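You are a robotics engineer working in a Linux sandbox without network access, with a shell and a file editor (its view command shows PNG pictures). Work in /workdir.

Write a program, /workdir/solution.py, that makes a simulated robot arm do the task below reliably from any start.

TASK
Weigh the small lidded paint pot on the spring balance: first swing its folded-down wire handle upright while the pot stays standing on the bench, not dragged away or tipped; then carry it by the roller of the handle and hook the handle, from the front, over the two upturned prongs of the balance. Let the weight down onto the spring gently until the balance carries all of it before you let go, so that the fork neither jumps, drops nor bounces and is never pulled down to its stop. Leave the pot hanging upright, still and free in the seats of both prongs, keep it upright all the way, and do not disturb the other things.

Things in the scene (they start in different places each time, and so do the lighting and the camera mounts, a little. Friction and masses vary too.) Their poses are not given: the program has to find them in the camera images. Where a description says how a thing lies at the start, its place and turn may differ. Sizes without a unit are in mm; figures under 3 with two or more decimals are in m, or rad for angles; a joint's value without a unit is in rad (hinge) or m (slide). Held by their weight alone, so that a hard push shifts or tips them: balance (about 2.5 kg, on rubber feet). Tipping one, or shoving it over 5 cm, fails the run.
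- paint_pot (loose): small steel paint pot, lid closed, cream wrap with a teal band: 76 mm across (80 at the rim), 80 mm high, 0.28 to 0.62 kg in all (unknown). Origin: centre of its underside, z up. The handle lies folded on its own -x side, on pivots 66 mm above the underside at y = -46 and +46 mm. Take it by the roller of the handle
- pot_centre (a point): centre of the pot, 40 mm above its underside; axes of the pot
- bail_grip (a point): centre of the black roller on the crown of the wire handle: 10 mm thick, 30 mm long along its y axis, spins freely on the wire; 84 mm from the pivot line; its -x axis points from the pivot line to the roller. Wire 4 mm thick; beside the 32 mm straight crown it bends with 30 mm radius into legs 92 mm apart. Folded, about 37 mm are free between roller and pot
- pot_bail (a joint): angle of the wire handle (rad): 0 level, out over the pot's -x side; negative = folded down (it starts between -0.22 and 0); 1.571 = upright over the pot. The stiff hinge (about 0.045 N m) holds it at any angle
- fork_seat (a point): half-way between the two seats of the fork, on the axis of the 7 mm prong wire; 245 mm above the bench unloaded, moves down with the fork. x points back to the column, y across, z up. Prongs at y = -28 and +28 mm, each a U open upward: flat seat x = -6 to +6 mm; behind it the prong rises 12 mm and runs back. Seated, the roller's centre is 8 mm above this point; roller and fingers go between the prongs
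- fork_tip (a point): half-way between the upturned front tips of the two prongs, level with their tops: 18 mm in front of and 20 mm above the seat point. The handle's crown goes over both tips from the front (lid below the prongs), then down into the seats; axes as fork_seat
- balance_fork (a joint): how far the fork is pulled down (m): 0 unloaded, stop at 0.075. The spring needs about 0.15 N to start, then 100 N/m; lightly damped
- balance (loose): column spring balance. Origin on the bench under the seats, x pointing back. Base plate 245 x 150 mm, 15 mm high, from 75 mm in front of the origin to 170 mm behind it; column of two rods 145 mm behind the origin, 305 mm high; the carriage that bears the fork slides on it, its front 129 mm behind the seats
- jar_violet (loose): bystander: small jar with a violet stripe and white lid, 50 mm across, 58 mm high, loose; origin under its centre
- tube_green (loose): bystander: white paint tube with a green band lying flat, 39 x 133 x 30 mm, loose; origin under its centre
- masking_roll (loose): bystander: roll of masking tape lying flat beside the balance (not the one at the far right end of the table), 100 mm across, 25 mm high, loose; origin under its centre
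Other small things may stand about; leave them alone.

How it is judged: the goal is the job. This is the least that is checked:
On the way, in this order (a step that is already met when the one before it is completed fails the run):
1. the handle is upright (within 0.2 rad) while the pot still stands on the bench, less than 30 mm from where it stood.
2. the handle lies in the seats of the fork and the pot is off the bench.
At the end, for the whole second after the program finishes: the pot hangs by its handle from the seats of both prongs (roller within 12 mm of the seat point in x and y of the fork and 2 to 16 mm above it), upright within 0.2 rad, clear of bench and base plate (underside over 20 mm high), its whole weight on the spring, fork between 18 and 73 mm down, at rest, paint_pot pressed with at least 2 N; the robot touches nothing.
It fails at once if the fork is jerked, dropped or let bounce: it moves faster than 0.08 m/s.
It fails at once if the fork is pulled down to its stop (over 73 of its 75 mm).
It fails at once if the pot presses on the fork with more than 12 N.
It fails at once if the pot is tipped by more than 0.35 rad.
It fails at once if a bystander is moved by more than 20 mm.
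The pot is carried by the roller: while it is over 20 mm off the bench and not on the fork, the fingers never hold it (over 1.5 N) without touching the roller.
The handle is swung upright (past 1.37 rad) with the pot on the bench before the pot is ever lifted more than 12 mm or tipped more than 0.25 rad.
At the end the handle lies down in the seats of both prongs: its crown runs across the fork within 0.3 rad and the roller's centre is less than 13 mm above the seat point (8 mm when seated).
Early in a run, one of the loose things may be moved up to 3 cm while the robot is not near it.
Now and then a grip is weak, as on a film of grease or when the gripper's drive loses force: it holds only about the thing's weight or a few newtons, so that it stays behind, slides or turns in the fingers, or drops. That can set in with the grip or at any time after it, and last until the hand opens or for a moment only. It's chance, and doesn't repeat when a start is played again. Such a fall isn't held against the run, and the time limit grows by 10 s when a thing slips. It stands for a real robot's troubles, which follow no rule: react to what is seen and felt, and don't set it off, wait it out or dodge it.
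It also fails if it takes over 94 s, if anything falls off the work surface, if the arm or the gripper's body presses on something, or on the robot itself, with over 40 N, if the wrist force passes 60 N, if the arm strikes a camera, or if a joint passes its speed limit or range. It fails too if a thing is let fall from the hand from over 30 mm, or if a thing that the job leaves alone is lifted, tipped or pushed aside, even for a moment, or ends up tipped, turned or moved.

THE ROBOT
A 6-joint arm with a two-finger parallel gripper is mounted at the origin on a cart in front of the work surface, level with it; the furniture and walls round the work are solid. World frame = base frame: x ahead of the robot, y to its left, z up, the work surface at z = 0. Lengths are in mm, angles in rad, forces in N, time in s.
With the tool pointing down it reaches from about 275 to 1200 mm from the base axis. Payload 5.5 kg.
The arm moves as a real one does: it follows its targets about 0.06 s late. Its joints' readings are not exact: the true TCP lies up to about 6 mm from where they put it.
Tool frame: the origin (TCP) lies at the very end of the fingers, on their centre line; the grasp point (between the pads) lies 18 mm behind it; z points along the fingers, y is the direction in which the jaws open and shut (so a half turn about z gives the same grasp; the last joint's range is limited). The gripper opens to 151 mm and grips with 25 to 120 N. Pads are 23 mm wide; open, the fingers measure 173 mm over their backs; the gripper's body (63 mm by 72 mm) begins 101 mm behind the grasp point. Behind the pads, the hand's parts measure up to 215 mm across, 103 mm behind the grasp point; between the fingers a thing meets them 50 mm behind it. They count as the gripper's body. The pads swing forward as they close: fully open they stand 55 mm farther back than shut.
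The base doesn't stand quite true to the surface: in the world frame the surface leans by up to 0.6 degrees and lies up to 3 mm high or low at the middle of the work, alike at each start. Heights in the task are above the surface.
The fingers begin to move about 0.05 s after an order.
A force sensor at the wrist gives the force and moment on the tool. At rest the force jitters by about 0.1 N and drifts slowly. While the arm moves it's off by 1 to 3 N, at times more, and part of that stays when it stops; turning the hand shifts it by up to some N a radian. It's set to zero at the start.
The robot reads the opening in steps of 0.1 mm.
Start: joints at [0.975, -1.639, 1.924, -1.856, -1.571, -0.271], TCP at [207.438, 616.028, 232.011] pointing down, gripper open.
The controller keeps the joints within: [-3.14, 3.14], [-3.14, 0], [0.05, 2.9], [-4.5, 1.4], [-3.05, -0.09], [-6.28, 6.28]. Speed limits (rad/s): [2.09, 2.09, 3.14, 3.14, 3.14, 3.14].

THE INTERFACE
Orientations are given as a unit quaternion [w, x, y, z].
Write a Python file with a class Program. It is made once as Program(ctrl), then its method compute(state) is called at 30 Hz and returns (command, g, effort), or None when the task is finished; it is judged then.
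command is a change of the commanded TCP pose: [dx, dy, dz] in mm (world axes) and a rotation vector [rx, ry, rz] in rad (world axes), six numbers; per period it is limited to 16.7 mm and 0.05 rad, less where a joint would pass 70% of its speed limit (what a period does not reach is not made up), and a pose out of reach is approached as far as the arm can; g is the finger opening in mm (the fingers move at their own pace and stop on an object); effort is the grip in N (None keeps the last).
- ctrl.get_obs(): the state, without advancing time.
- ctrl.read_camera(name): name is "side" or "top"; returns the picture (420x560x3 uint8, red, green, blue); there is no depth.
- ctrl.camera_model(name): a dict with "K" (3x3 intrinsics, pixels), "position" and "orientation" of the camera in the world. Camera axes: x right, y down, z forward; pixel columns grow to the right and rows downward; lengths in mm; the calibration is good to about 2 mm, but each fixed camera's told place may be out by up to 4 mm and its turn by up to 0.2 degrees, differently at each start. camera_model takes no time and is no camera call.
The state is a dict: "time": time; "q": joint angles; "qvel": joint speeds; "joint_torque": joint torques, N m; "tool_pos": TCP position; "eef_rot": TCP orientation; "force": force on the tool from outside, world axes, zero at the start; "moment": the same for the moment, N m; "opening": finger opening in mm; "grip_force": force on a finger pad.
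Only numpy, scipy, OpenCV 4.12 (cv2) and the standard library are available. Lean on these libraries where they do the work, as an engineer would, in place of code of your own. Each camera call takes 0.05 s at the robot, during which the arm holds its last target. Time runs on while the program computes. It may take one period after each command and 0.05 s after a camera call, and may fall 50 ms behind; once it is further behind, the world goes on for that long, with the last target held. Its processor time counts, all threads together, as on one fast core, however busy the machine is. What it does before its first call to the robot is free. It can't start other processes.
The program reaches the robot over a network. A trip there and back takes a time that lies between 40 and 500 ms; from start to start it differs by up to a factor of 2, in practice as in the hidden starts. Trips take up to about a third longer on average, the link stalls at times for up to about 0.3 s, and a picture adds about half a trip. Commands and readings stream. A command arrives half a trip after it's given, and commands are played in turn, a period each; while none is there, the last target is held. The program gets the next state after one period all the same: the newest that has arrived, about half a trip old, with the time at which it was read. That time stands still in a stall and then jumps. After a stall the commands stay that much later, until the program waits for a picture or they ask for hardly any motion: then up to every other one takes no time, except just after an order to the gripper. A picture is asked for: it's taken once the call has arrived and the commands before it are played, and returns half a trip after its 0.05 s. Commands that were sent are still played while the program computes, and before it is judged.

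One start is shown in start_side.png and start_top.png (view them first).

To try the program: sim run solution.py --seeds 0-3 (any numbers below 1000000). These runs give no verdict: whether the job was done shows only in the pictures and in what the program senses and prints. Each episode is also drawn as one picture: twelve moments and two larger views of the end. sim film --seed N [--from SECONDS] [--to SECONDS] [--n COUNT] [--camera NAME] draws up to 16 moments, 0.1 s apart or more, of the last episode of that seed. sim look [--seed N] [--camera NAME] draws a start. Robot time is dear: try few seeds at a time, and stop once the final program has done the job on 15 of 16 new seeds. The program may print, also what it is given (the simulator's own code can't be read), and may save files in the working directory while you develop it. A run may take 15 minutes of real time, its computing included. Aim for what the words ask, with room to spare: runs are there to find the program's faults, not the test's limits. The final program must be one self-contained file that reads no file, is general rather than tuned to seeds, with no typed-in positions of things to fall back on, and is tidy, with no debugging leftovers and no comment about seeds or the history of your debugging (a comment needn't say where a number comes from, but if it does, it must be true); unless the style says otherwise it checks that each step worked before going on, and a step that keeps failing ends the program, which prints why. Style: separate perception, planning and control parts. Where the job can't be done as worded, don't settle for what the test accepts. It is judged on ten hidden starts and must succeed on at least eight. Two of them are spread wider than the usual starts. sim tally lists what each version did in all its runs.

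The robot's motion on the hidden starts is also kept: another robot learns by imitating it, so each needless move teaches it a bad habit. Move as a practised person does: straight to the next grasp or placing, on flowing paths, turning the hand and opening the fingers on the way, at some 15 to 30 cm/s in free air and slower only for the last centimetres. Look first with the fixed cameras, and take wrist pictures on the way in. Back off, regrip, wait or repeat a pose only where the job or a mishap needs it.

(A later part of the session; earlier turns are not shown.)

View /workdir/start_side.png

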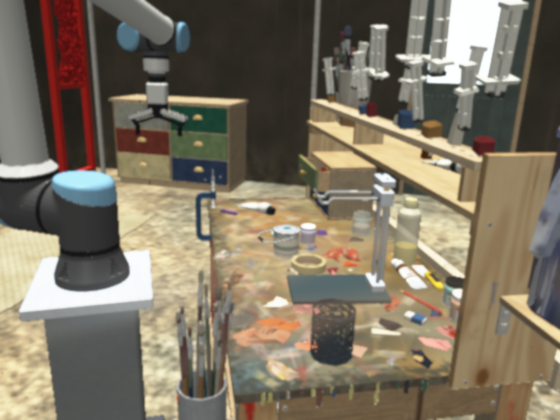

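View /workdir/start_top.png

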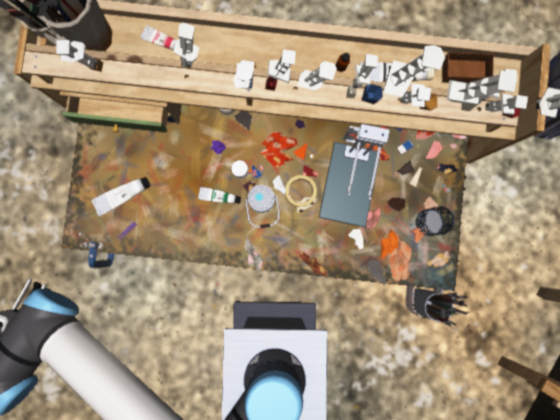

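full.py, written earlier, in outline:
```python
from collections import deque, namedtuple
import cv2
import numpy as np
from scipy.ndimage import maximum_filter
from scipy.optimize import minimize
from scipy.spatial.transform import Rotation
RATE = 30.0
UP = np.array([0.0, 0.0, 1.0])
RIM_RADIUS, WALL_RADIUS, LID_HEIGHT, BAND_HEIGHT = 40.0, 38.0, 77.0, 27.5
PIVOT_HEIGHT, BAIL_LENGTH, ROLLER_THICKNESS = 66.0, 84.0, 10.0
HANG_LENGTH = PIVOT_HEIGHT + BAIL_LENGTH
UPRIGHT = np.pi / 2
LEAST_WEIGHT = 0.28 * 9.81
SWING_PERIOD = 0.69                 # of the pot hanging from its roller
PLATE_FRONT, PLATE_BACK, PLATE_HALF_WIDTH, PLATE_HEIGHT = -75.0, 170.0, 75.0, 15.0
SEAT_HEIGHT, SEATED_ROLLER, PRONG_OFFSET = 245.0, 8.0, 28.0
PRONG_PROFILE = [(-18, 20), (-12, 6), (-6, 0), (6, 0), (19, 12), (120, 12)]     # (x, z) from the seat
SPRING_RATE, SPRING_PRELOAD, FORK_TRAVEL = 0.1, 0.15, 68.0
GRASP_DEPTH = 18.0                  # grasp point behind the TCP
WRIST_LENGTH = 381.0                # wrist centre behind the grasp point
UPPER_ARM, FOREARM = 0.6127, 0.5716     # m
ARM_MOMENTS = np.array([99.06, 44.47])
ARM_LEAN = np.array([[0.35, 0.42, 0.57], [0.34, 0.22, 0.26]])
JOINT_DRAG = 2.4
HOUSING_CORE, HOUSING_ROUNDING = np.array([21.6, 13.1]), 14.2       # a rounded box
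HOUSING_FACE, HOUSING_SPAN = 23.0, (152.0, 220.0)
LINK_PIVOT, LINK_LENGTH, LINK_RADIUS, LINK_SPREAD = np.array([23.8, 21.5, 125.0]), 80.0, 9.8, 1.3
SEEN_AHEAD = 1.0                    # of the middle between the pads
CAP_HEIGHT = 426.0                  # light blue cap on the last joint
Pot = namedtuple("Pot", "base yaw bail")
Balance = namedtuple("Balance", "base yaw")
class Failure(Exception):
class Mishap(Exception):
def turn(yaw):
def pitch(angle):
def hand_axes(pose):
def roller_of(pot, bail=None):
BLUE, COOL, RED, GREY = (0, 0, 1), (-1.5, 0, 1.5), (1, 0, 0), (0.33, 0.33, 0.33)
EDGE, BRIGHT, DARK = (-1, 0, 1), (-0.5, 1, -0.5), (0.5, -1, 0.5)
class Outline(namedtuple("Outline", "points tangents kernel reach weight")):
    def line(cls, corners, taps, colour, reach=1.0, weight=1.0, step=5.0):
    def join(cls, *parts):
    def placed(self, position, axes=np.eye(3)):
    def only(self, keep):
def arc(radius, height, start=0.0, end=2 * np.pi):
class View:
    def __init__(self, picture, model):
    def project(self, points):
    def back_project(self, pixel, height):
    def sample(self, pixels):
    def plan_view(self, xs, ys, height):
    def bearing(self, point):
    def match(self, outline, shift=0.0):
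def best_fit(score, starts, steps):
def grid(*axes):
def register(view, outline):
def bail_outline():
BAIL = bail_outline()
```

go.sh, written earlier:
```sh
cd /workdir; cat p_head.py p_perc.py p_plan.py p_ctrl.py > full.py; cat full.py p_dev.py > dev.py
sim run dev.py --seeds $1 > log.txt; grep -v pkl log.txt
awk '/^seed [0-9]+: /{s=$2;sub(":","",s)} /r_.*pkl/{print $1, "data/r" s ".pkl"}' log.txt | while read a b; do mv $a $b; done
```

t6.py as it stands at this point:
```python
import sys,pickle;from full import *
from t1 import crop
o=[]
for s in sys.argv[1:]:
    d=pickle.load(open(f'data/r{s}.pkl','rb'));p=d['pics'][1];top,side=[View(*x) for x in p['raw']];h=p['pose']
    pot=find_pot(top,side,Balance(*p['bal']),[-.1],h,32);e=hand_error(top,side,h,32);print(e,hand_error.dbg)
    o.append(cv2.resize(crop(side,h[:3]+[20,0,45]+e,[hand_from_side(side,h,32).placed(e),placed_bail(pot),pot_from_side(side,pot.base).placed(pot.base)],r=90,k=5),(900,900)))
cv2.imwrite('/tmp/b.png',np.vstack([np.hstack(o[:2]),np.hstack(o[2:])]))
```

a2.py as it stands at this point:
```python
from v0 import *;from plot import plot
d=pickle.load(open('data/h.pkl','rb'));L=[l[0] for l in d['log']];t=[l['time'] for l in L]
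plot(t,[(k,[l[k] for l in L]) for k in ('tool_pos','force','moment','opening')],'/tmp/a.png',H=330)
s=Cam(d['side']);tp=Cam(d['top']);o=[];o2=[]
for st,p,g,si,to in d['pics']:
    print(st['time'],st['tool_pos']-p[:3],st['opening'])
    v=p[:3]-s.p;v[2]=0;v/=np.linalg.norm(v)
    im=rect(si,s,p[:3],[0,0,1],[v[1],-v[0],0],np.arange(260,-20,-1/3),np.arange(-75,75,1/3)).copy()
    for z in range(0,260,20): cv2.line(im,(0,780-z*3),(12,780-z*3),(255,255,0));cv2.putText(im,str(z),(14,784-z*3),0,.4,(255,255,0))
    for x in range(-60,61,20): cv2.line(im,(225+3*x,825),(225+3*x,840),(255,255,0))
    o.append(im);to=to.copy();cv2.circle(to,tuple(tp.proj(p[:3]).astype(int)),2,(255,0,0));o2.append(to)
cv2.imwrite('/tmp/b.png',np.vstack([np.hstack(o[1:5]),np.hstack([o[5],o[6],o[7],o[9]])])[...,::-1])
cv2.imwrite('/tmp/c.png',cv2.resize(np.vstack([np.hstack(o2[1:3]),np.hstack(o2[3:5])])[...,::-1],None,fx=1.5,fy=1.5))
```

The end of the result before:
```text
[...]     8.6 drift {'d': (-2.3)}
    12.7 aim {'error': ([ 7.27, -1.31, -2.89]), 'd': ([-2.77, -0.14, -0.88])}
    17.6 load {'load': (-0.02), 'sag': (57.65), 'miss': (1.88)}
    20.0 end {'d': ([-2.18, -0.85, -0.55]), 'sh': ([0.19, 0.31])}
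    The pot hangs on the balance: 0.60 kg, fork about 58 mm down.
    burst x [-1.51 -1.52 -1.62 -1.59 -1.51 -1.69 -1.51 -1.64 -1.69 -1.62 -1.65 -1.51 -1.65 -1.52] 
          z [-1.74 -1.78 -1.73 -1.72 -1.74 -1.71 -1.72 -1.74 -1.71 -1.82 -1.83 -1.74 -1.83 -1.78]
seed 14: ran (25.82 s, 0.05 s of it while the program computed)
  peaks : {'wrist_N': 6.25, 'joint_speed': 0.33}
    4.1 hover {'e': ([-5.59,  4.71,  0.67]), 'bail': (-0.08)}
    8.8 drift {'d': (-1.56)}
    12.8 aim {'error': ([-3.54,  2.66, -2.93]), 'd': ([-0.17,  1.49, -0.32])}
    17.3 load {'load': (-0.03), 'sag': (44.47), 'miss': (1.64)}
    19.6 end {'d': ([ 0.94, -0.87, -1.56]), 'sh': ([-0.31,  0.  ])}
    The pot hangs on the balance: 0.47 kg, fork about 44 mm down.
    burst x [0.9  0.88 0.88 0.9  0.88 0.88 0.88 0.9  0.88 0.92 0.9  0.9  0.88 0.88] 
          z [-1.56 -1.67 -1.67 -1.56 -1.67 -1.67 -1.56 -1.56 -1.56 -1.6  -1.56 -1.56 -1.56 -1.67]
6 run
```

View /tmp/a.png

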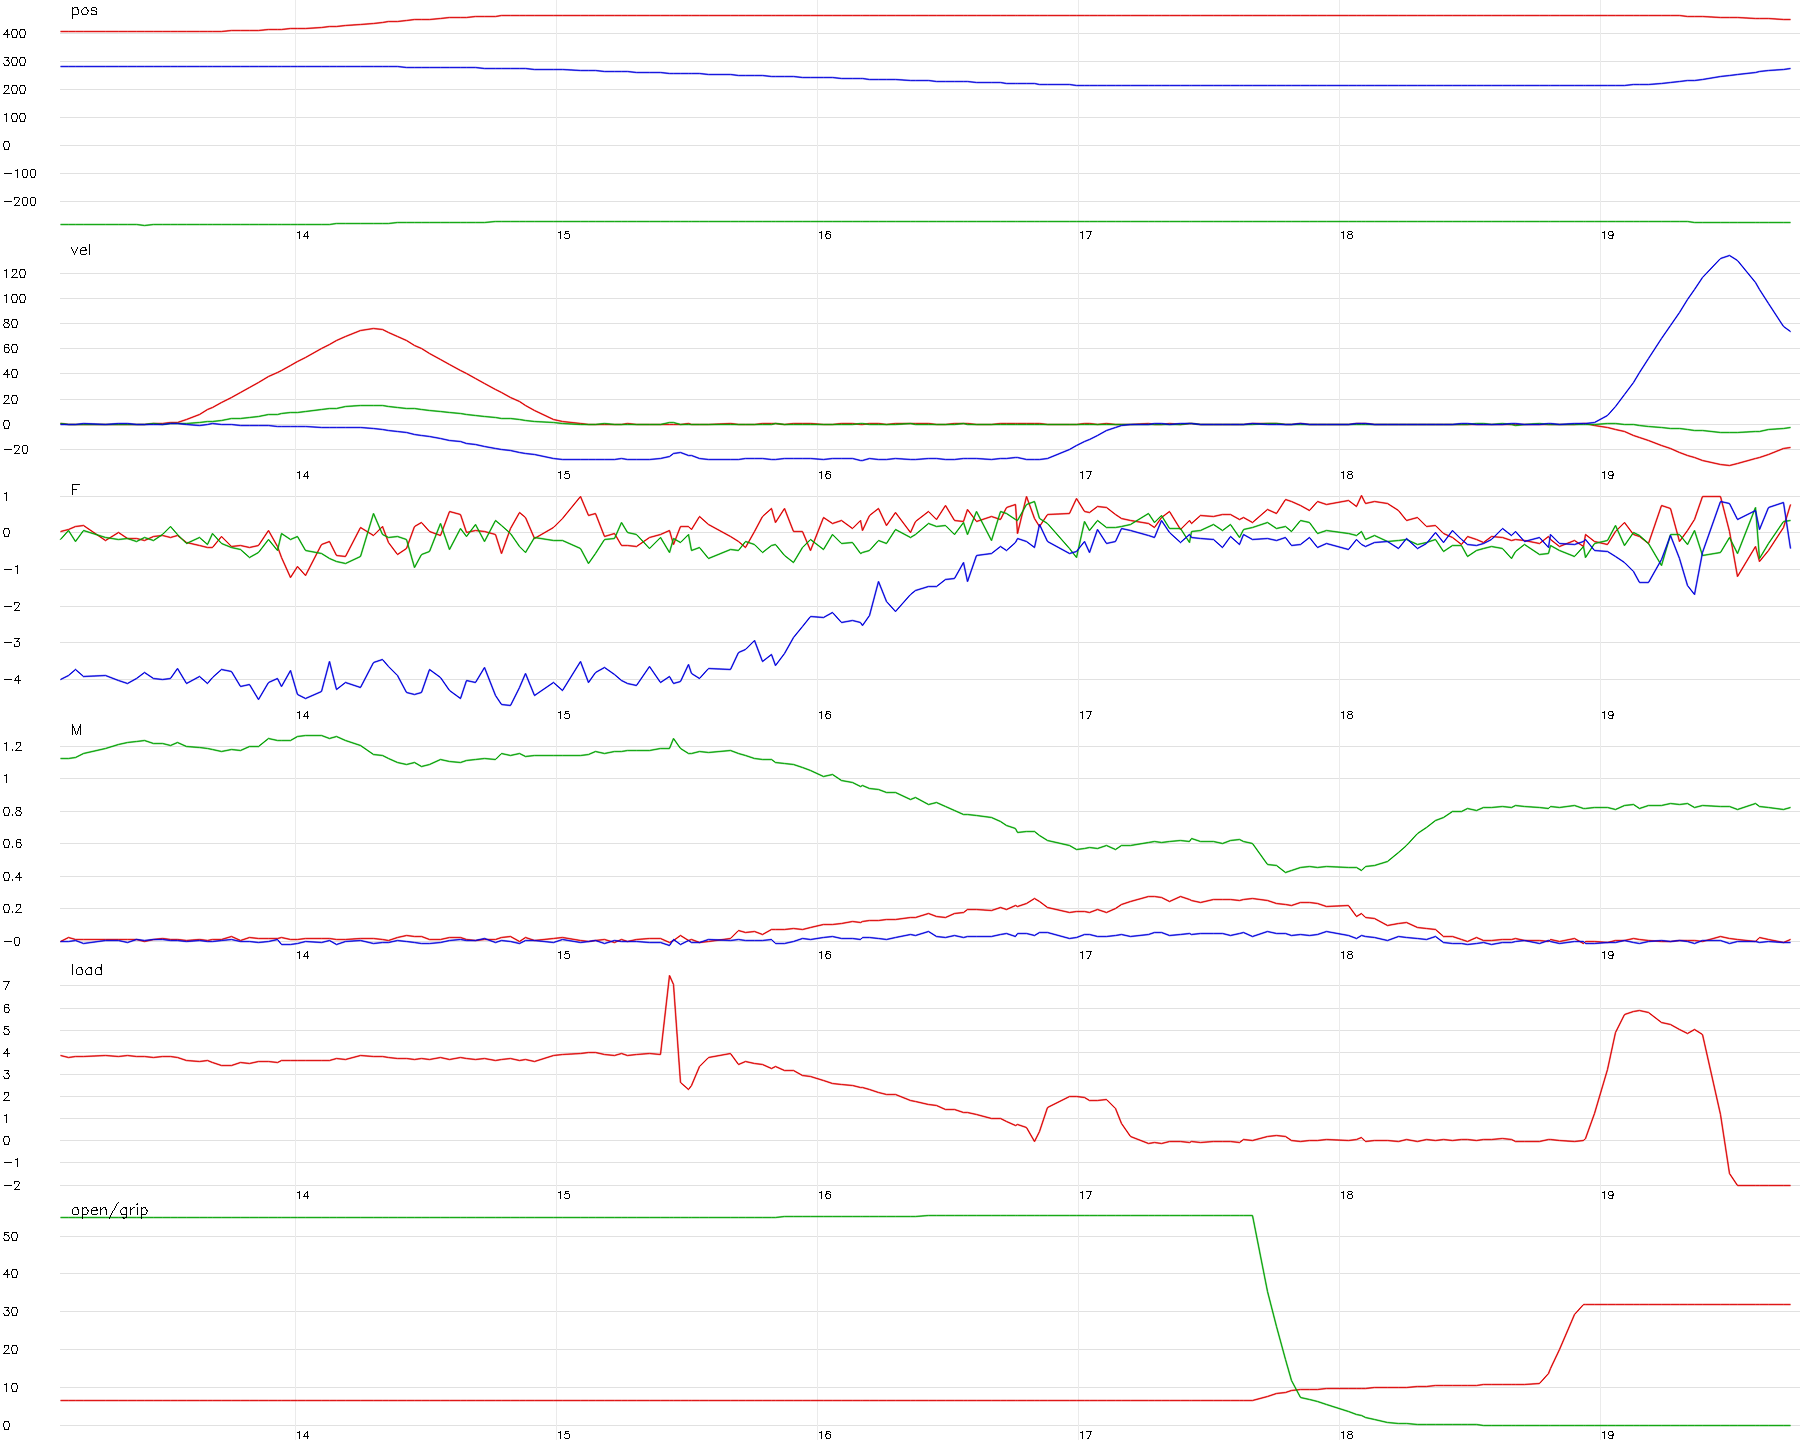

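```bash
cd /workdir; sed -i 's/BURST=1/BURST=0/' p_dev.py; cat > met.py <<'E'
import sys,pickle;from full import *
np.set_printoptions(precision=2,suppress=True,linewidth=200)
ims=[]
for s in sys.argv[1:]:
    d=pickle.load(open(f'data/r{s}.pkl','rb'));L=[l[0] for l in d['log']];t=np.array([l['time'] for l in L]);_,i=np.unique(t,return_index=True);L=[L[k] for k in i];t=t[i]
    P=np.array([pose_of(l) for l in L]);N={n:tt for tt,n,k in d['notes']};G=np.array([l['grip_force'] for l in L]);O=np.array([l['opening'] for l in L])
    a=d['pics'][0]['raw'][0][0];b=[x[0] for p in d['pics'] for x in p['raw'] if x[1]['position'][2]>1000][-1]
    im=np.dstack([cv2.cvtColor(x,cv2.COLOR_RGB2GRAY) for x in (a,b,b)])[110:280,130:470];im=cv2.resize(im,None,fx=1.3,fy=1.3);cv2.putText(im,s,(3,14),0,.5,(0,255,255));ims.append(im)
    if 'load' not in N: print(s,'incomplete');continue
    m=(t>N['aim'])&(t<N['load']);v=-(P[m,2][2:]-P[m,2][:-2])/(t[m][2:]-t[m][:-2])
    c=(t>N['drift']+.4)&(t<N['aim']);W=[k['sag'] for _,n,k in d['notes'] if n=='load'][-1]/10+.15
    from scipy.ndimage import median_filter as md
    My=md(np.array([(l['moment']@turn(p[3]))[1] for l,p in zip(L,P)])[c],5)
    cc=(t>N['drift'])&(t<N['load'])
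    q=np.array([l['q'] for l in L])
    print(s,'vmax %.0f'%v.max(),'swing~%.2f'%(np.ptp(My)/2/.27/W),'grip min %.0f'%G[cc].min(),'open',O[cc].min().round(1),O[cc].max().round(1),'tare %.2f'%d['tare'],'elbow %.2f'%q[:,2].max(),'tilt %.2f'%P[t>5,4].min())
while len(ims)%4: ims.append(ims[0]*0)
cv2.imwrite('/tmp/c.png',np.vstack([np.hstack(ims[i:i+4]) for i in range(0,len(ims),4)]))
E
bash go.sh 15-26 | grep -v "hangs on"; python3 met.py $(seq 9 26)
```

View /tmp/c.png

```text
seed 15: ran (19.58 s, 0.1 s of it while the program computed)
  peaks : {'wrist_N': 7.68, 'joint_speed': 0.37}
    2.6 hover {'e': ([-1.05, -2.15, -0.59]), 'bail': (0.0)}
    7.3 drift {'d': (-3.95)}
    11.3 aim {'error': ([ 1.81, -0.53, -1.27]), 'd': ([ 1.66, -0.61,  1.15])}
    15.5 load {'load': (-0.06), 'sag': (41.48), 'miss': (1.33)}
    17.8 end {'d': ([-1.07,  0.81, -1.49]), 'sh': ([-0.  ,  0.02])}
seed 16: ran (22.84 s, 0.06 s of it while the program computed)
  peaks : {'wrist_N': 6.1, 'joint_speed': 0.59}
    4.4 hover {'e': ([-4.52, -1.71,  0.24]), 'bail': (-0.04)}
    9.3 drift {'d': (-3.39)}
    13.9 aim {'error': ([-4.66, -3.49, -4.31]), 'd': ([ 1.67,  0.51, -2.49])}
    18.5 load {'load': (-0.01), 'sag': (44.41), 'miss': (2.74)}
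    20.8 end {'d': ([ 0.42, -0.7 , -0.82]), 'sh': ([-0.31,  0.18])}
seed 17: ran (20.51 s, 0.11 s of it while the program computed)
  peaks : {'wrist_N': 5.9, 'joint_speed': 0.44}
    3.2 hover {'e': ([-6.05,  1.64, -0.82]), 'bail': (-0.21)}
    8.1 drift {'d': (-3.2)}
    11.7 aim {'error': ([-4.84,  1.9 , -1.24]), 'd': ([ 1.22, -0.69, -0.75])}
    16.3 load {'load': (-0.04), 'sag': (44.55), 'miss': (2.08)}
    18.6 end {'d': ([-0.01, -0.91, -1.19]), 'sh': ([-0.12,  0.17])}
seed 18: ran (23.57 s, 0.11 s of it while the program computed)
  peaks : {'wrist_N': 6.23, 'joint_speed': 0.44}
    4.1 hover {'e': ([1.1 , 4.23, 2.51]), 'bail': (-0.17)}
    9.2 drift {'d': (-3.58)}
    14.6 aim {'error': ([ 0.24,  1.92, -2.98]), 'd': ([0.37, 1.58, 0.21])}
    19.3 load {'load': (-0.02), 'sag': (51.98), 'miss': (2.06)}
    21.6 end {'d': ([ 0.54,  0.64, -1.69]), 'sh': ([-0.21, -0.11])}
seed 19: ran (23.62 s, 0.1 s of it while the program computed)
  peaks : {'wrist_N': 6.67, 'joint_speed': 0.37}
    4.2 hover {'e': ([-0.32,  3.78,  2.56]), 'bail': (0.01)}
    9.2 drift {'d': (-1.85)}
    14.4 aim {'error': ([-0.47,  1.99, -3.09]), 'd': ([ 0.28,  0.24, -0.1 ])}
    19.3 load {'load': (-0.0), 'sag': (50.83), 'miss': (1.76)}
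    21.6 end {'d': ([ 2.04, -0.28, -1.65]), 'sh': ([-0.48,  0.16])}
seed 20: ran (21.62 s, 0.12 s of it while the program computed)
  peaks : {'wrist_N': 5.56, 'joint_speed': 0.65}
    4.2 hover {'e': ([-2.39, -6.23,  0.81]), 'bail': (-0.12)}
    9.1 drift {'d': (-5.58)}
    13.1 aim {'error': ([-3.56, -8.75, -3.45]), 'd': ([ 1.54,  0.9 , -2.29])}
    17.5 load {'load': (-0.03), 'sag': (43.7), 'miss': (1.82)}
    19.8 end {'d': ([-0.75, -0.95, -0.42]), 'sh': ([0.01, 0.16])}
seed 21: ran (19.87 s, 0.12 s of it while the program computed)
  peaks : {'wrist_N': 6.53, 'joint_speed': 0.3}
    2.9 hover {'e': ([1.55, 1.96, 0.07]), 'bail': (-0.07)}
    7.8 drift {'d': (-4.63)}
    11.4 aim {'error': ([ 2.82,  0.6 , -0.97]), 'd': ([-2.33, -0.06,  0.23])}
    15.6 load {'load': (-0.02), 'sag': (40.65), 'miss': (1.33)}
    17.9 end {'d': ([-0.5 ,  0.52, -1.7 ]), 'sh': ([0.27, 0.11])}
seed 22: ran (22.52 s, 0.05 s of it while the program computed)
  peaks : {'wrist_N': 6.61, 'joint_speed': 0.51}
    4.0 hover {'e': ([-4.08, -1.68,  1.48]), 'bail': (-0.19)}
    9.3 drift {'d': (-2.74)}
    13.2 aim {'error': ([-0.45, -4.42, -3.  ]), 'd': ([-2.37,  1.48, -0.36])}
    18.1 load {'load': (-0.03), 'sag': (58.98), 'miss': (1.25)}
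    20.4 end {'d': ([-0.89, -0.56, -0.3 ]), 'sh': ([-0.27, -0.05])}
seed 23: ran (19.2 s, 0.11 s of it while the program computed)
  peaks : {'wrist_N': 5.24, 'joint_speed': 0.33}
    2.7 hover {'e': ([ 0.4 , -0.68, -1.93]), 'bail': (-0.1)}
    7.4 drift {'d': (-2.16)}
    10.7 aim {'error': ([ 2.35,  0.19, -1.82]), 'd': ([-0.41, -0.26,  0.43])}
    15.1 load {'load': (-0.01), 'sag': (44.17), 'miss': (0.66)}
    17.4 end {'d': ([-1.06,  0.7 , -1.08]), 'sh': ([ 0.05, -0.28])}
seed 24: ran (21.62 s, 0.06 s of it while the program computed)
  peaks : {'wrist_N': 5.96, 'joint_speed': 0.58}
    4.1 hover {'e': ([-1.94,  4.88,  2.17]), 'bail': (-0.03)}
    8.9 drift {'d': (-3.08)}
    12.8 aim {'error': ([-1.  ,  1.86, -3.14]), 'd': ([-2.37,  1.16, -0.34])}
    17.3 load {'load': (-0.01), 'sag': (49.61), 'miss': (2.31)}
    19.6 end {'d': ([-2.71,  0.45,  0.19]), 'sh': ([ 0.51, -0.1 ])}
seed 25: ran (21.15 s, 0.11 s of it while the program computed)
  peaks : {'wrist_N': 7.0, 'joint_speed': 0.37}
    3.0 hover {'e': ([-6.5 , -1.18, -1.32]), 'bail': (-0.17)}
    7.9 drift {'d': (-5.0)}
    12.4 aim {'error': ([-3.44,  2.07, -0.91]), 'd': ([-0.43, -1.96, -0.71])}
    16.9 load {'load': (0.01), 'sag': (48.46), 'miss': (2.38)}
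    19.3 end {'d': ([-1.34,  0.21, -0.92]), 'sh': ([-0.16, -0.08])}
seed 26: ran (21.94 s, 0.11 s of it while the program computed)
  peaks : {'wrist_N': 5.7, 'joint_speed': 0.35}
    3.3 hover {'e': ([-5.37,  3.67, -0.29]), 'bail': (-0.17)}
    8.2 drift {'d': (-3.89)}
    12.9 aim {'error': ([-5.07,  3.34, -1.4 ]), 'd': ([ 0.23, -0.05,  0.61])}
    17.6 load {'load': (-0.04), 'sag': (50.17), 'miss': (1.93)}
    19.9 end {'d': ([-0.49,  0.58, -1.62]), 'sh': ([ 0.04, -0.14])}
12 run
9 vmax 28 swing~0.07 grip min 55 open 6.6 6.7 tare 0.00 elbow 2.39 tilt 0.25
10 vmax 28 swing~0.09 grip min 55 open 6.4 6.6 tare -0.04 elbow 2.43 tilt 0.25
11 vmax 28 swing~0.07 grip min 55 open 6.3 6.4 tare -0.05 elbow 2.37 tilt 0.25
12 vmax 28 swing~0.35 grip min 55 open 6.6 6.6 tare -0.05 elbow 2.61 tilt 0.25
13 vmax 29 swing~0.32 grip min 55 open 6.6 6.7 tare -0.00 elbow 2.63 tilt 0.25
14 vmax 29 swing~0.09 grip min 55 open 6.6 6.7 tare -0.03 elbow 2.43 tilt 0.25
15 vmax 28 swing~0.07 grip min 55 open 6.6 6.7 tare -0.01 elbow 2.49 tilt 0.25
16 vmax 28 swing~0.41 grip min 55 open 6.3 6.4 tare -0.04 elbow 2.58 tilt 0.25
17 vmax 28 swing~0.09 grip min 55 open 6.4 6.6 tare -0.00 elbow 2.67 tilt 0.25
18 vmax 28 swing~0.32 grip min 55 open 6.6 6.7 tare -0.03 elbow 2.65 tilt 0.25
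19 vmax 29 swing~0.07 grip min 55 open 6.7 6.7 tare -0.00 elbow 2.55 tilt 0.25
20 vmax 28 swing~0.06 grip min 55 open 6.3 6.4 tare 0.01 elbow 2.66 tilt 0.25
21 vmax 28 swing~0.03 grip min 55 open 6.7 6.7 tare -0.02 elbow 2.57 tilt 0.25
22 vmax 28 swing~0.34 grip min 55 open 6.6 6.7 tare -0.06 elbow 2.60 tilt 0.25
23 vmax 29 swing~0.02 grip min 55 open 6.4 6.4 tare -0.03 elbow 2.61 tilt 0.25
24 vmax 28 swing~0.06 grip min 55 open 6.6 6.6 tare -0.03 elbow 2.67 tilt 0.25
25 vmax 28 swing~0.12 grip min 55 open 6.4 6.6 tare -0.04 elbow 2.62 tilt 0.25
26 vmax 28 swing~0.08 grip min 55 open 6.7 6.7 tare -0.03 elbow 2.51 tilt 0.25
```

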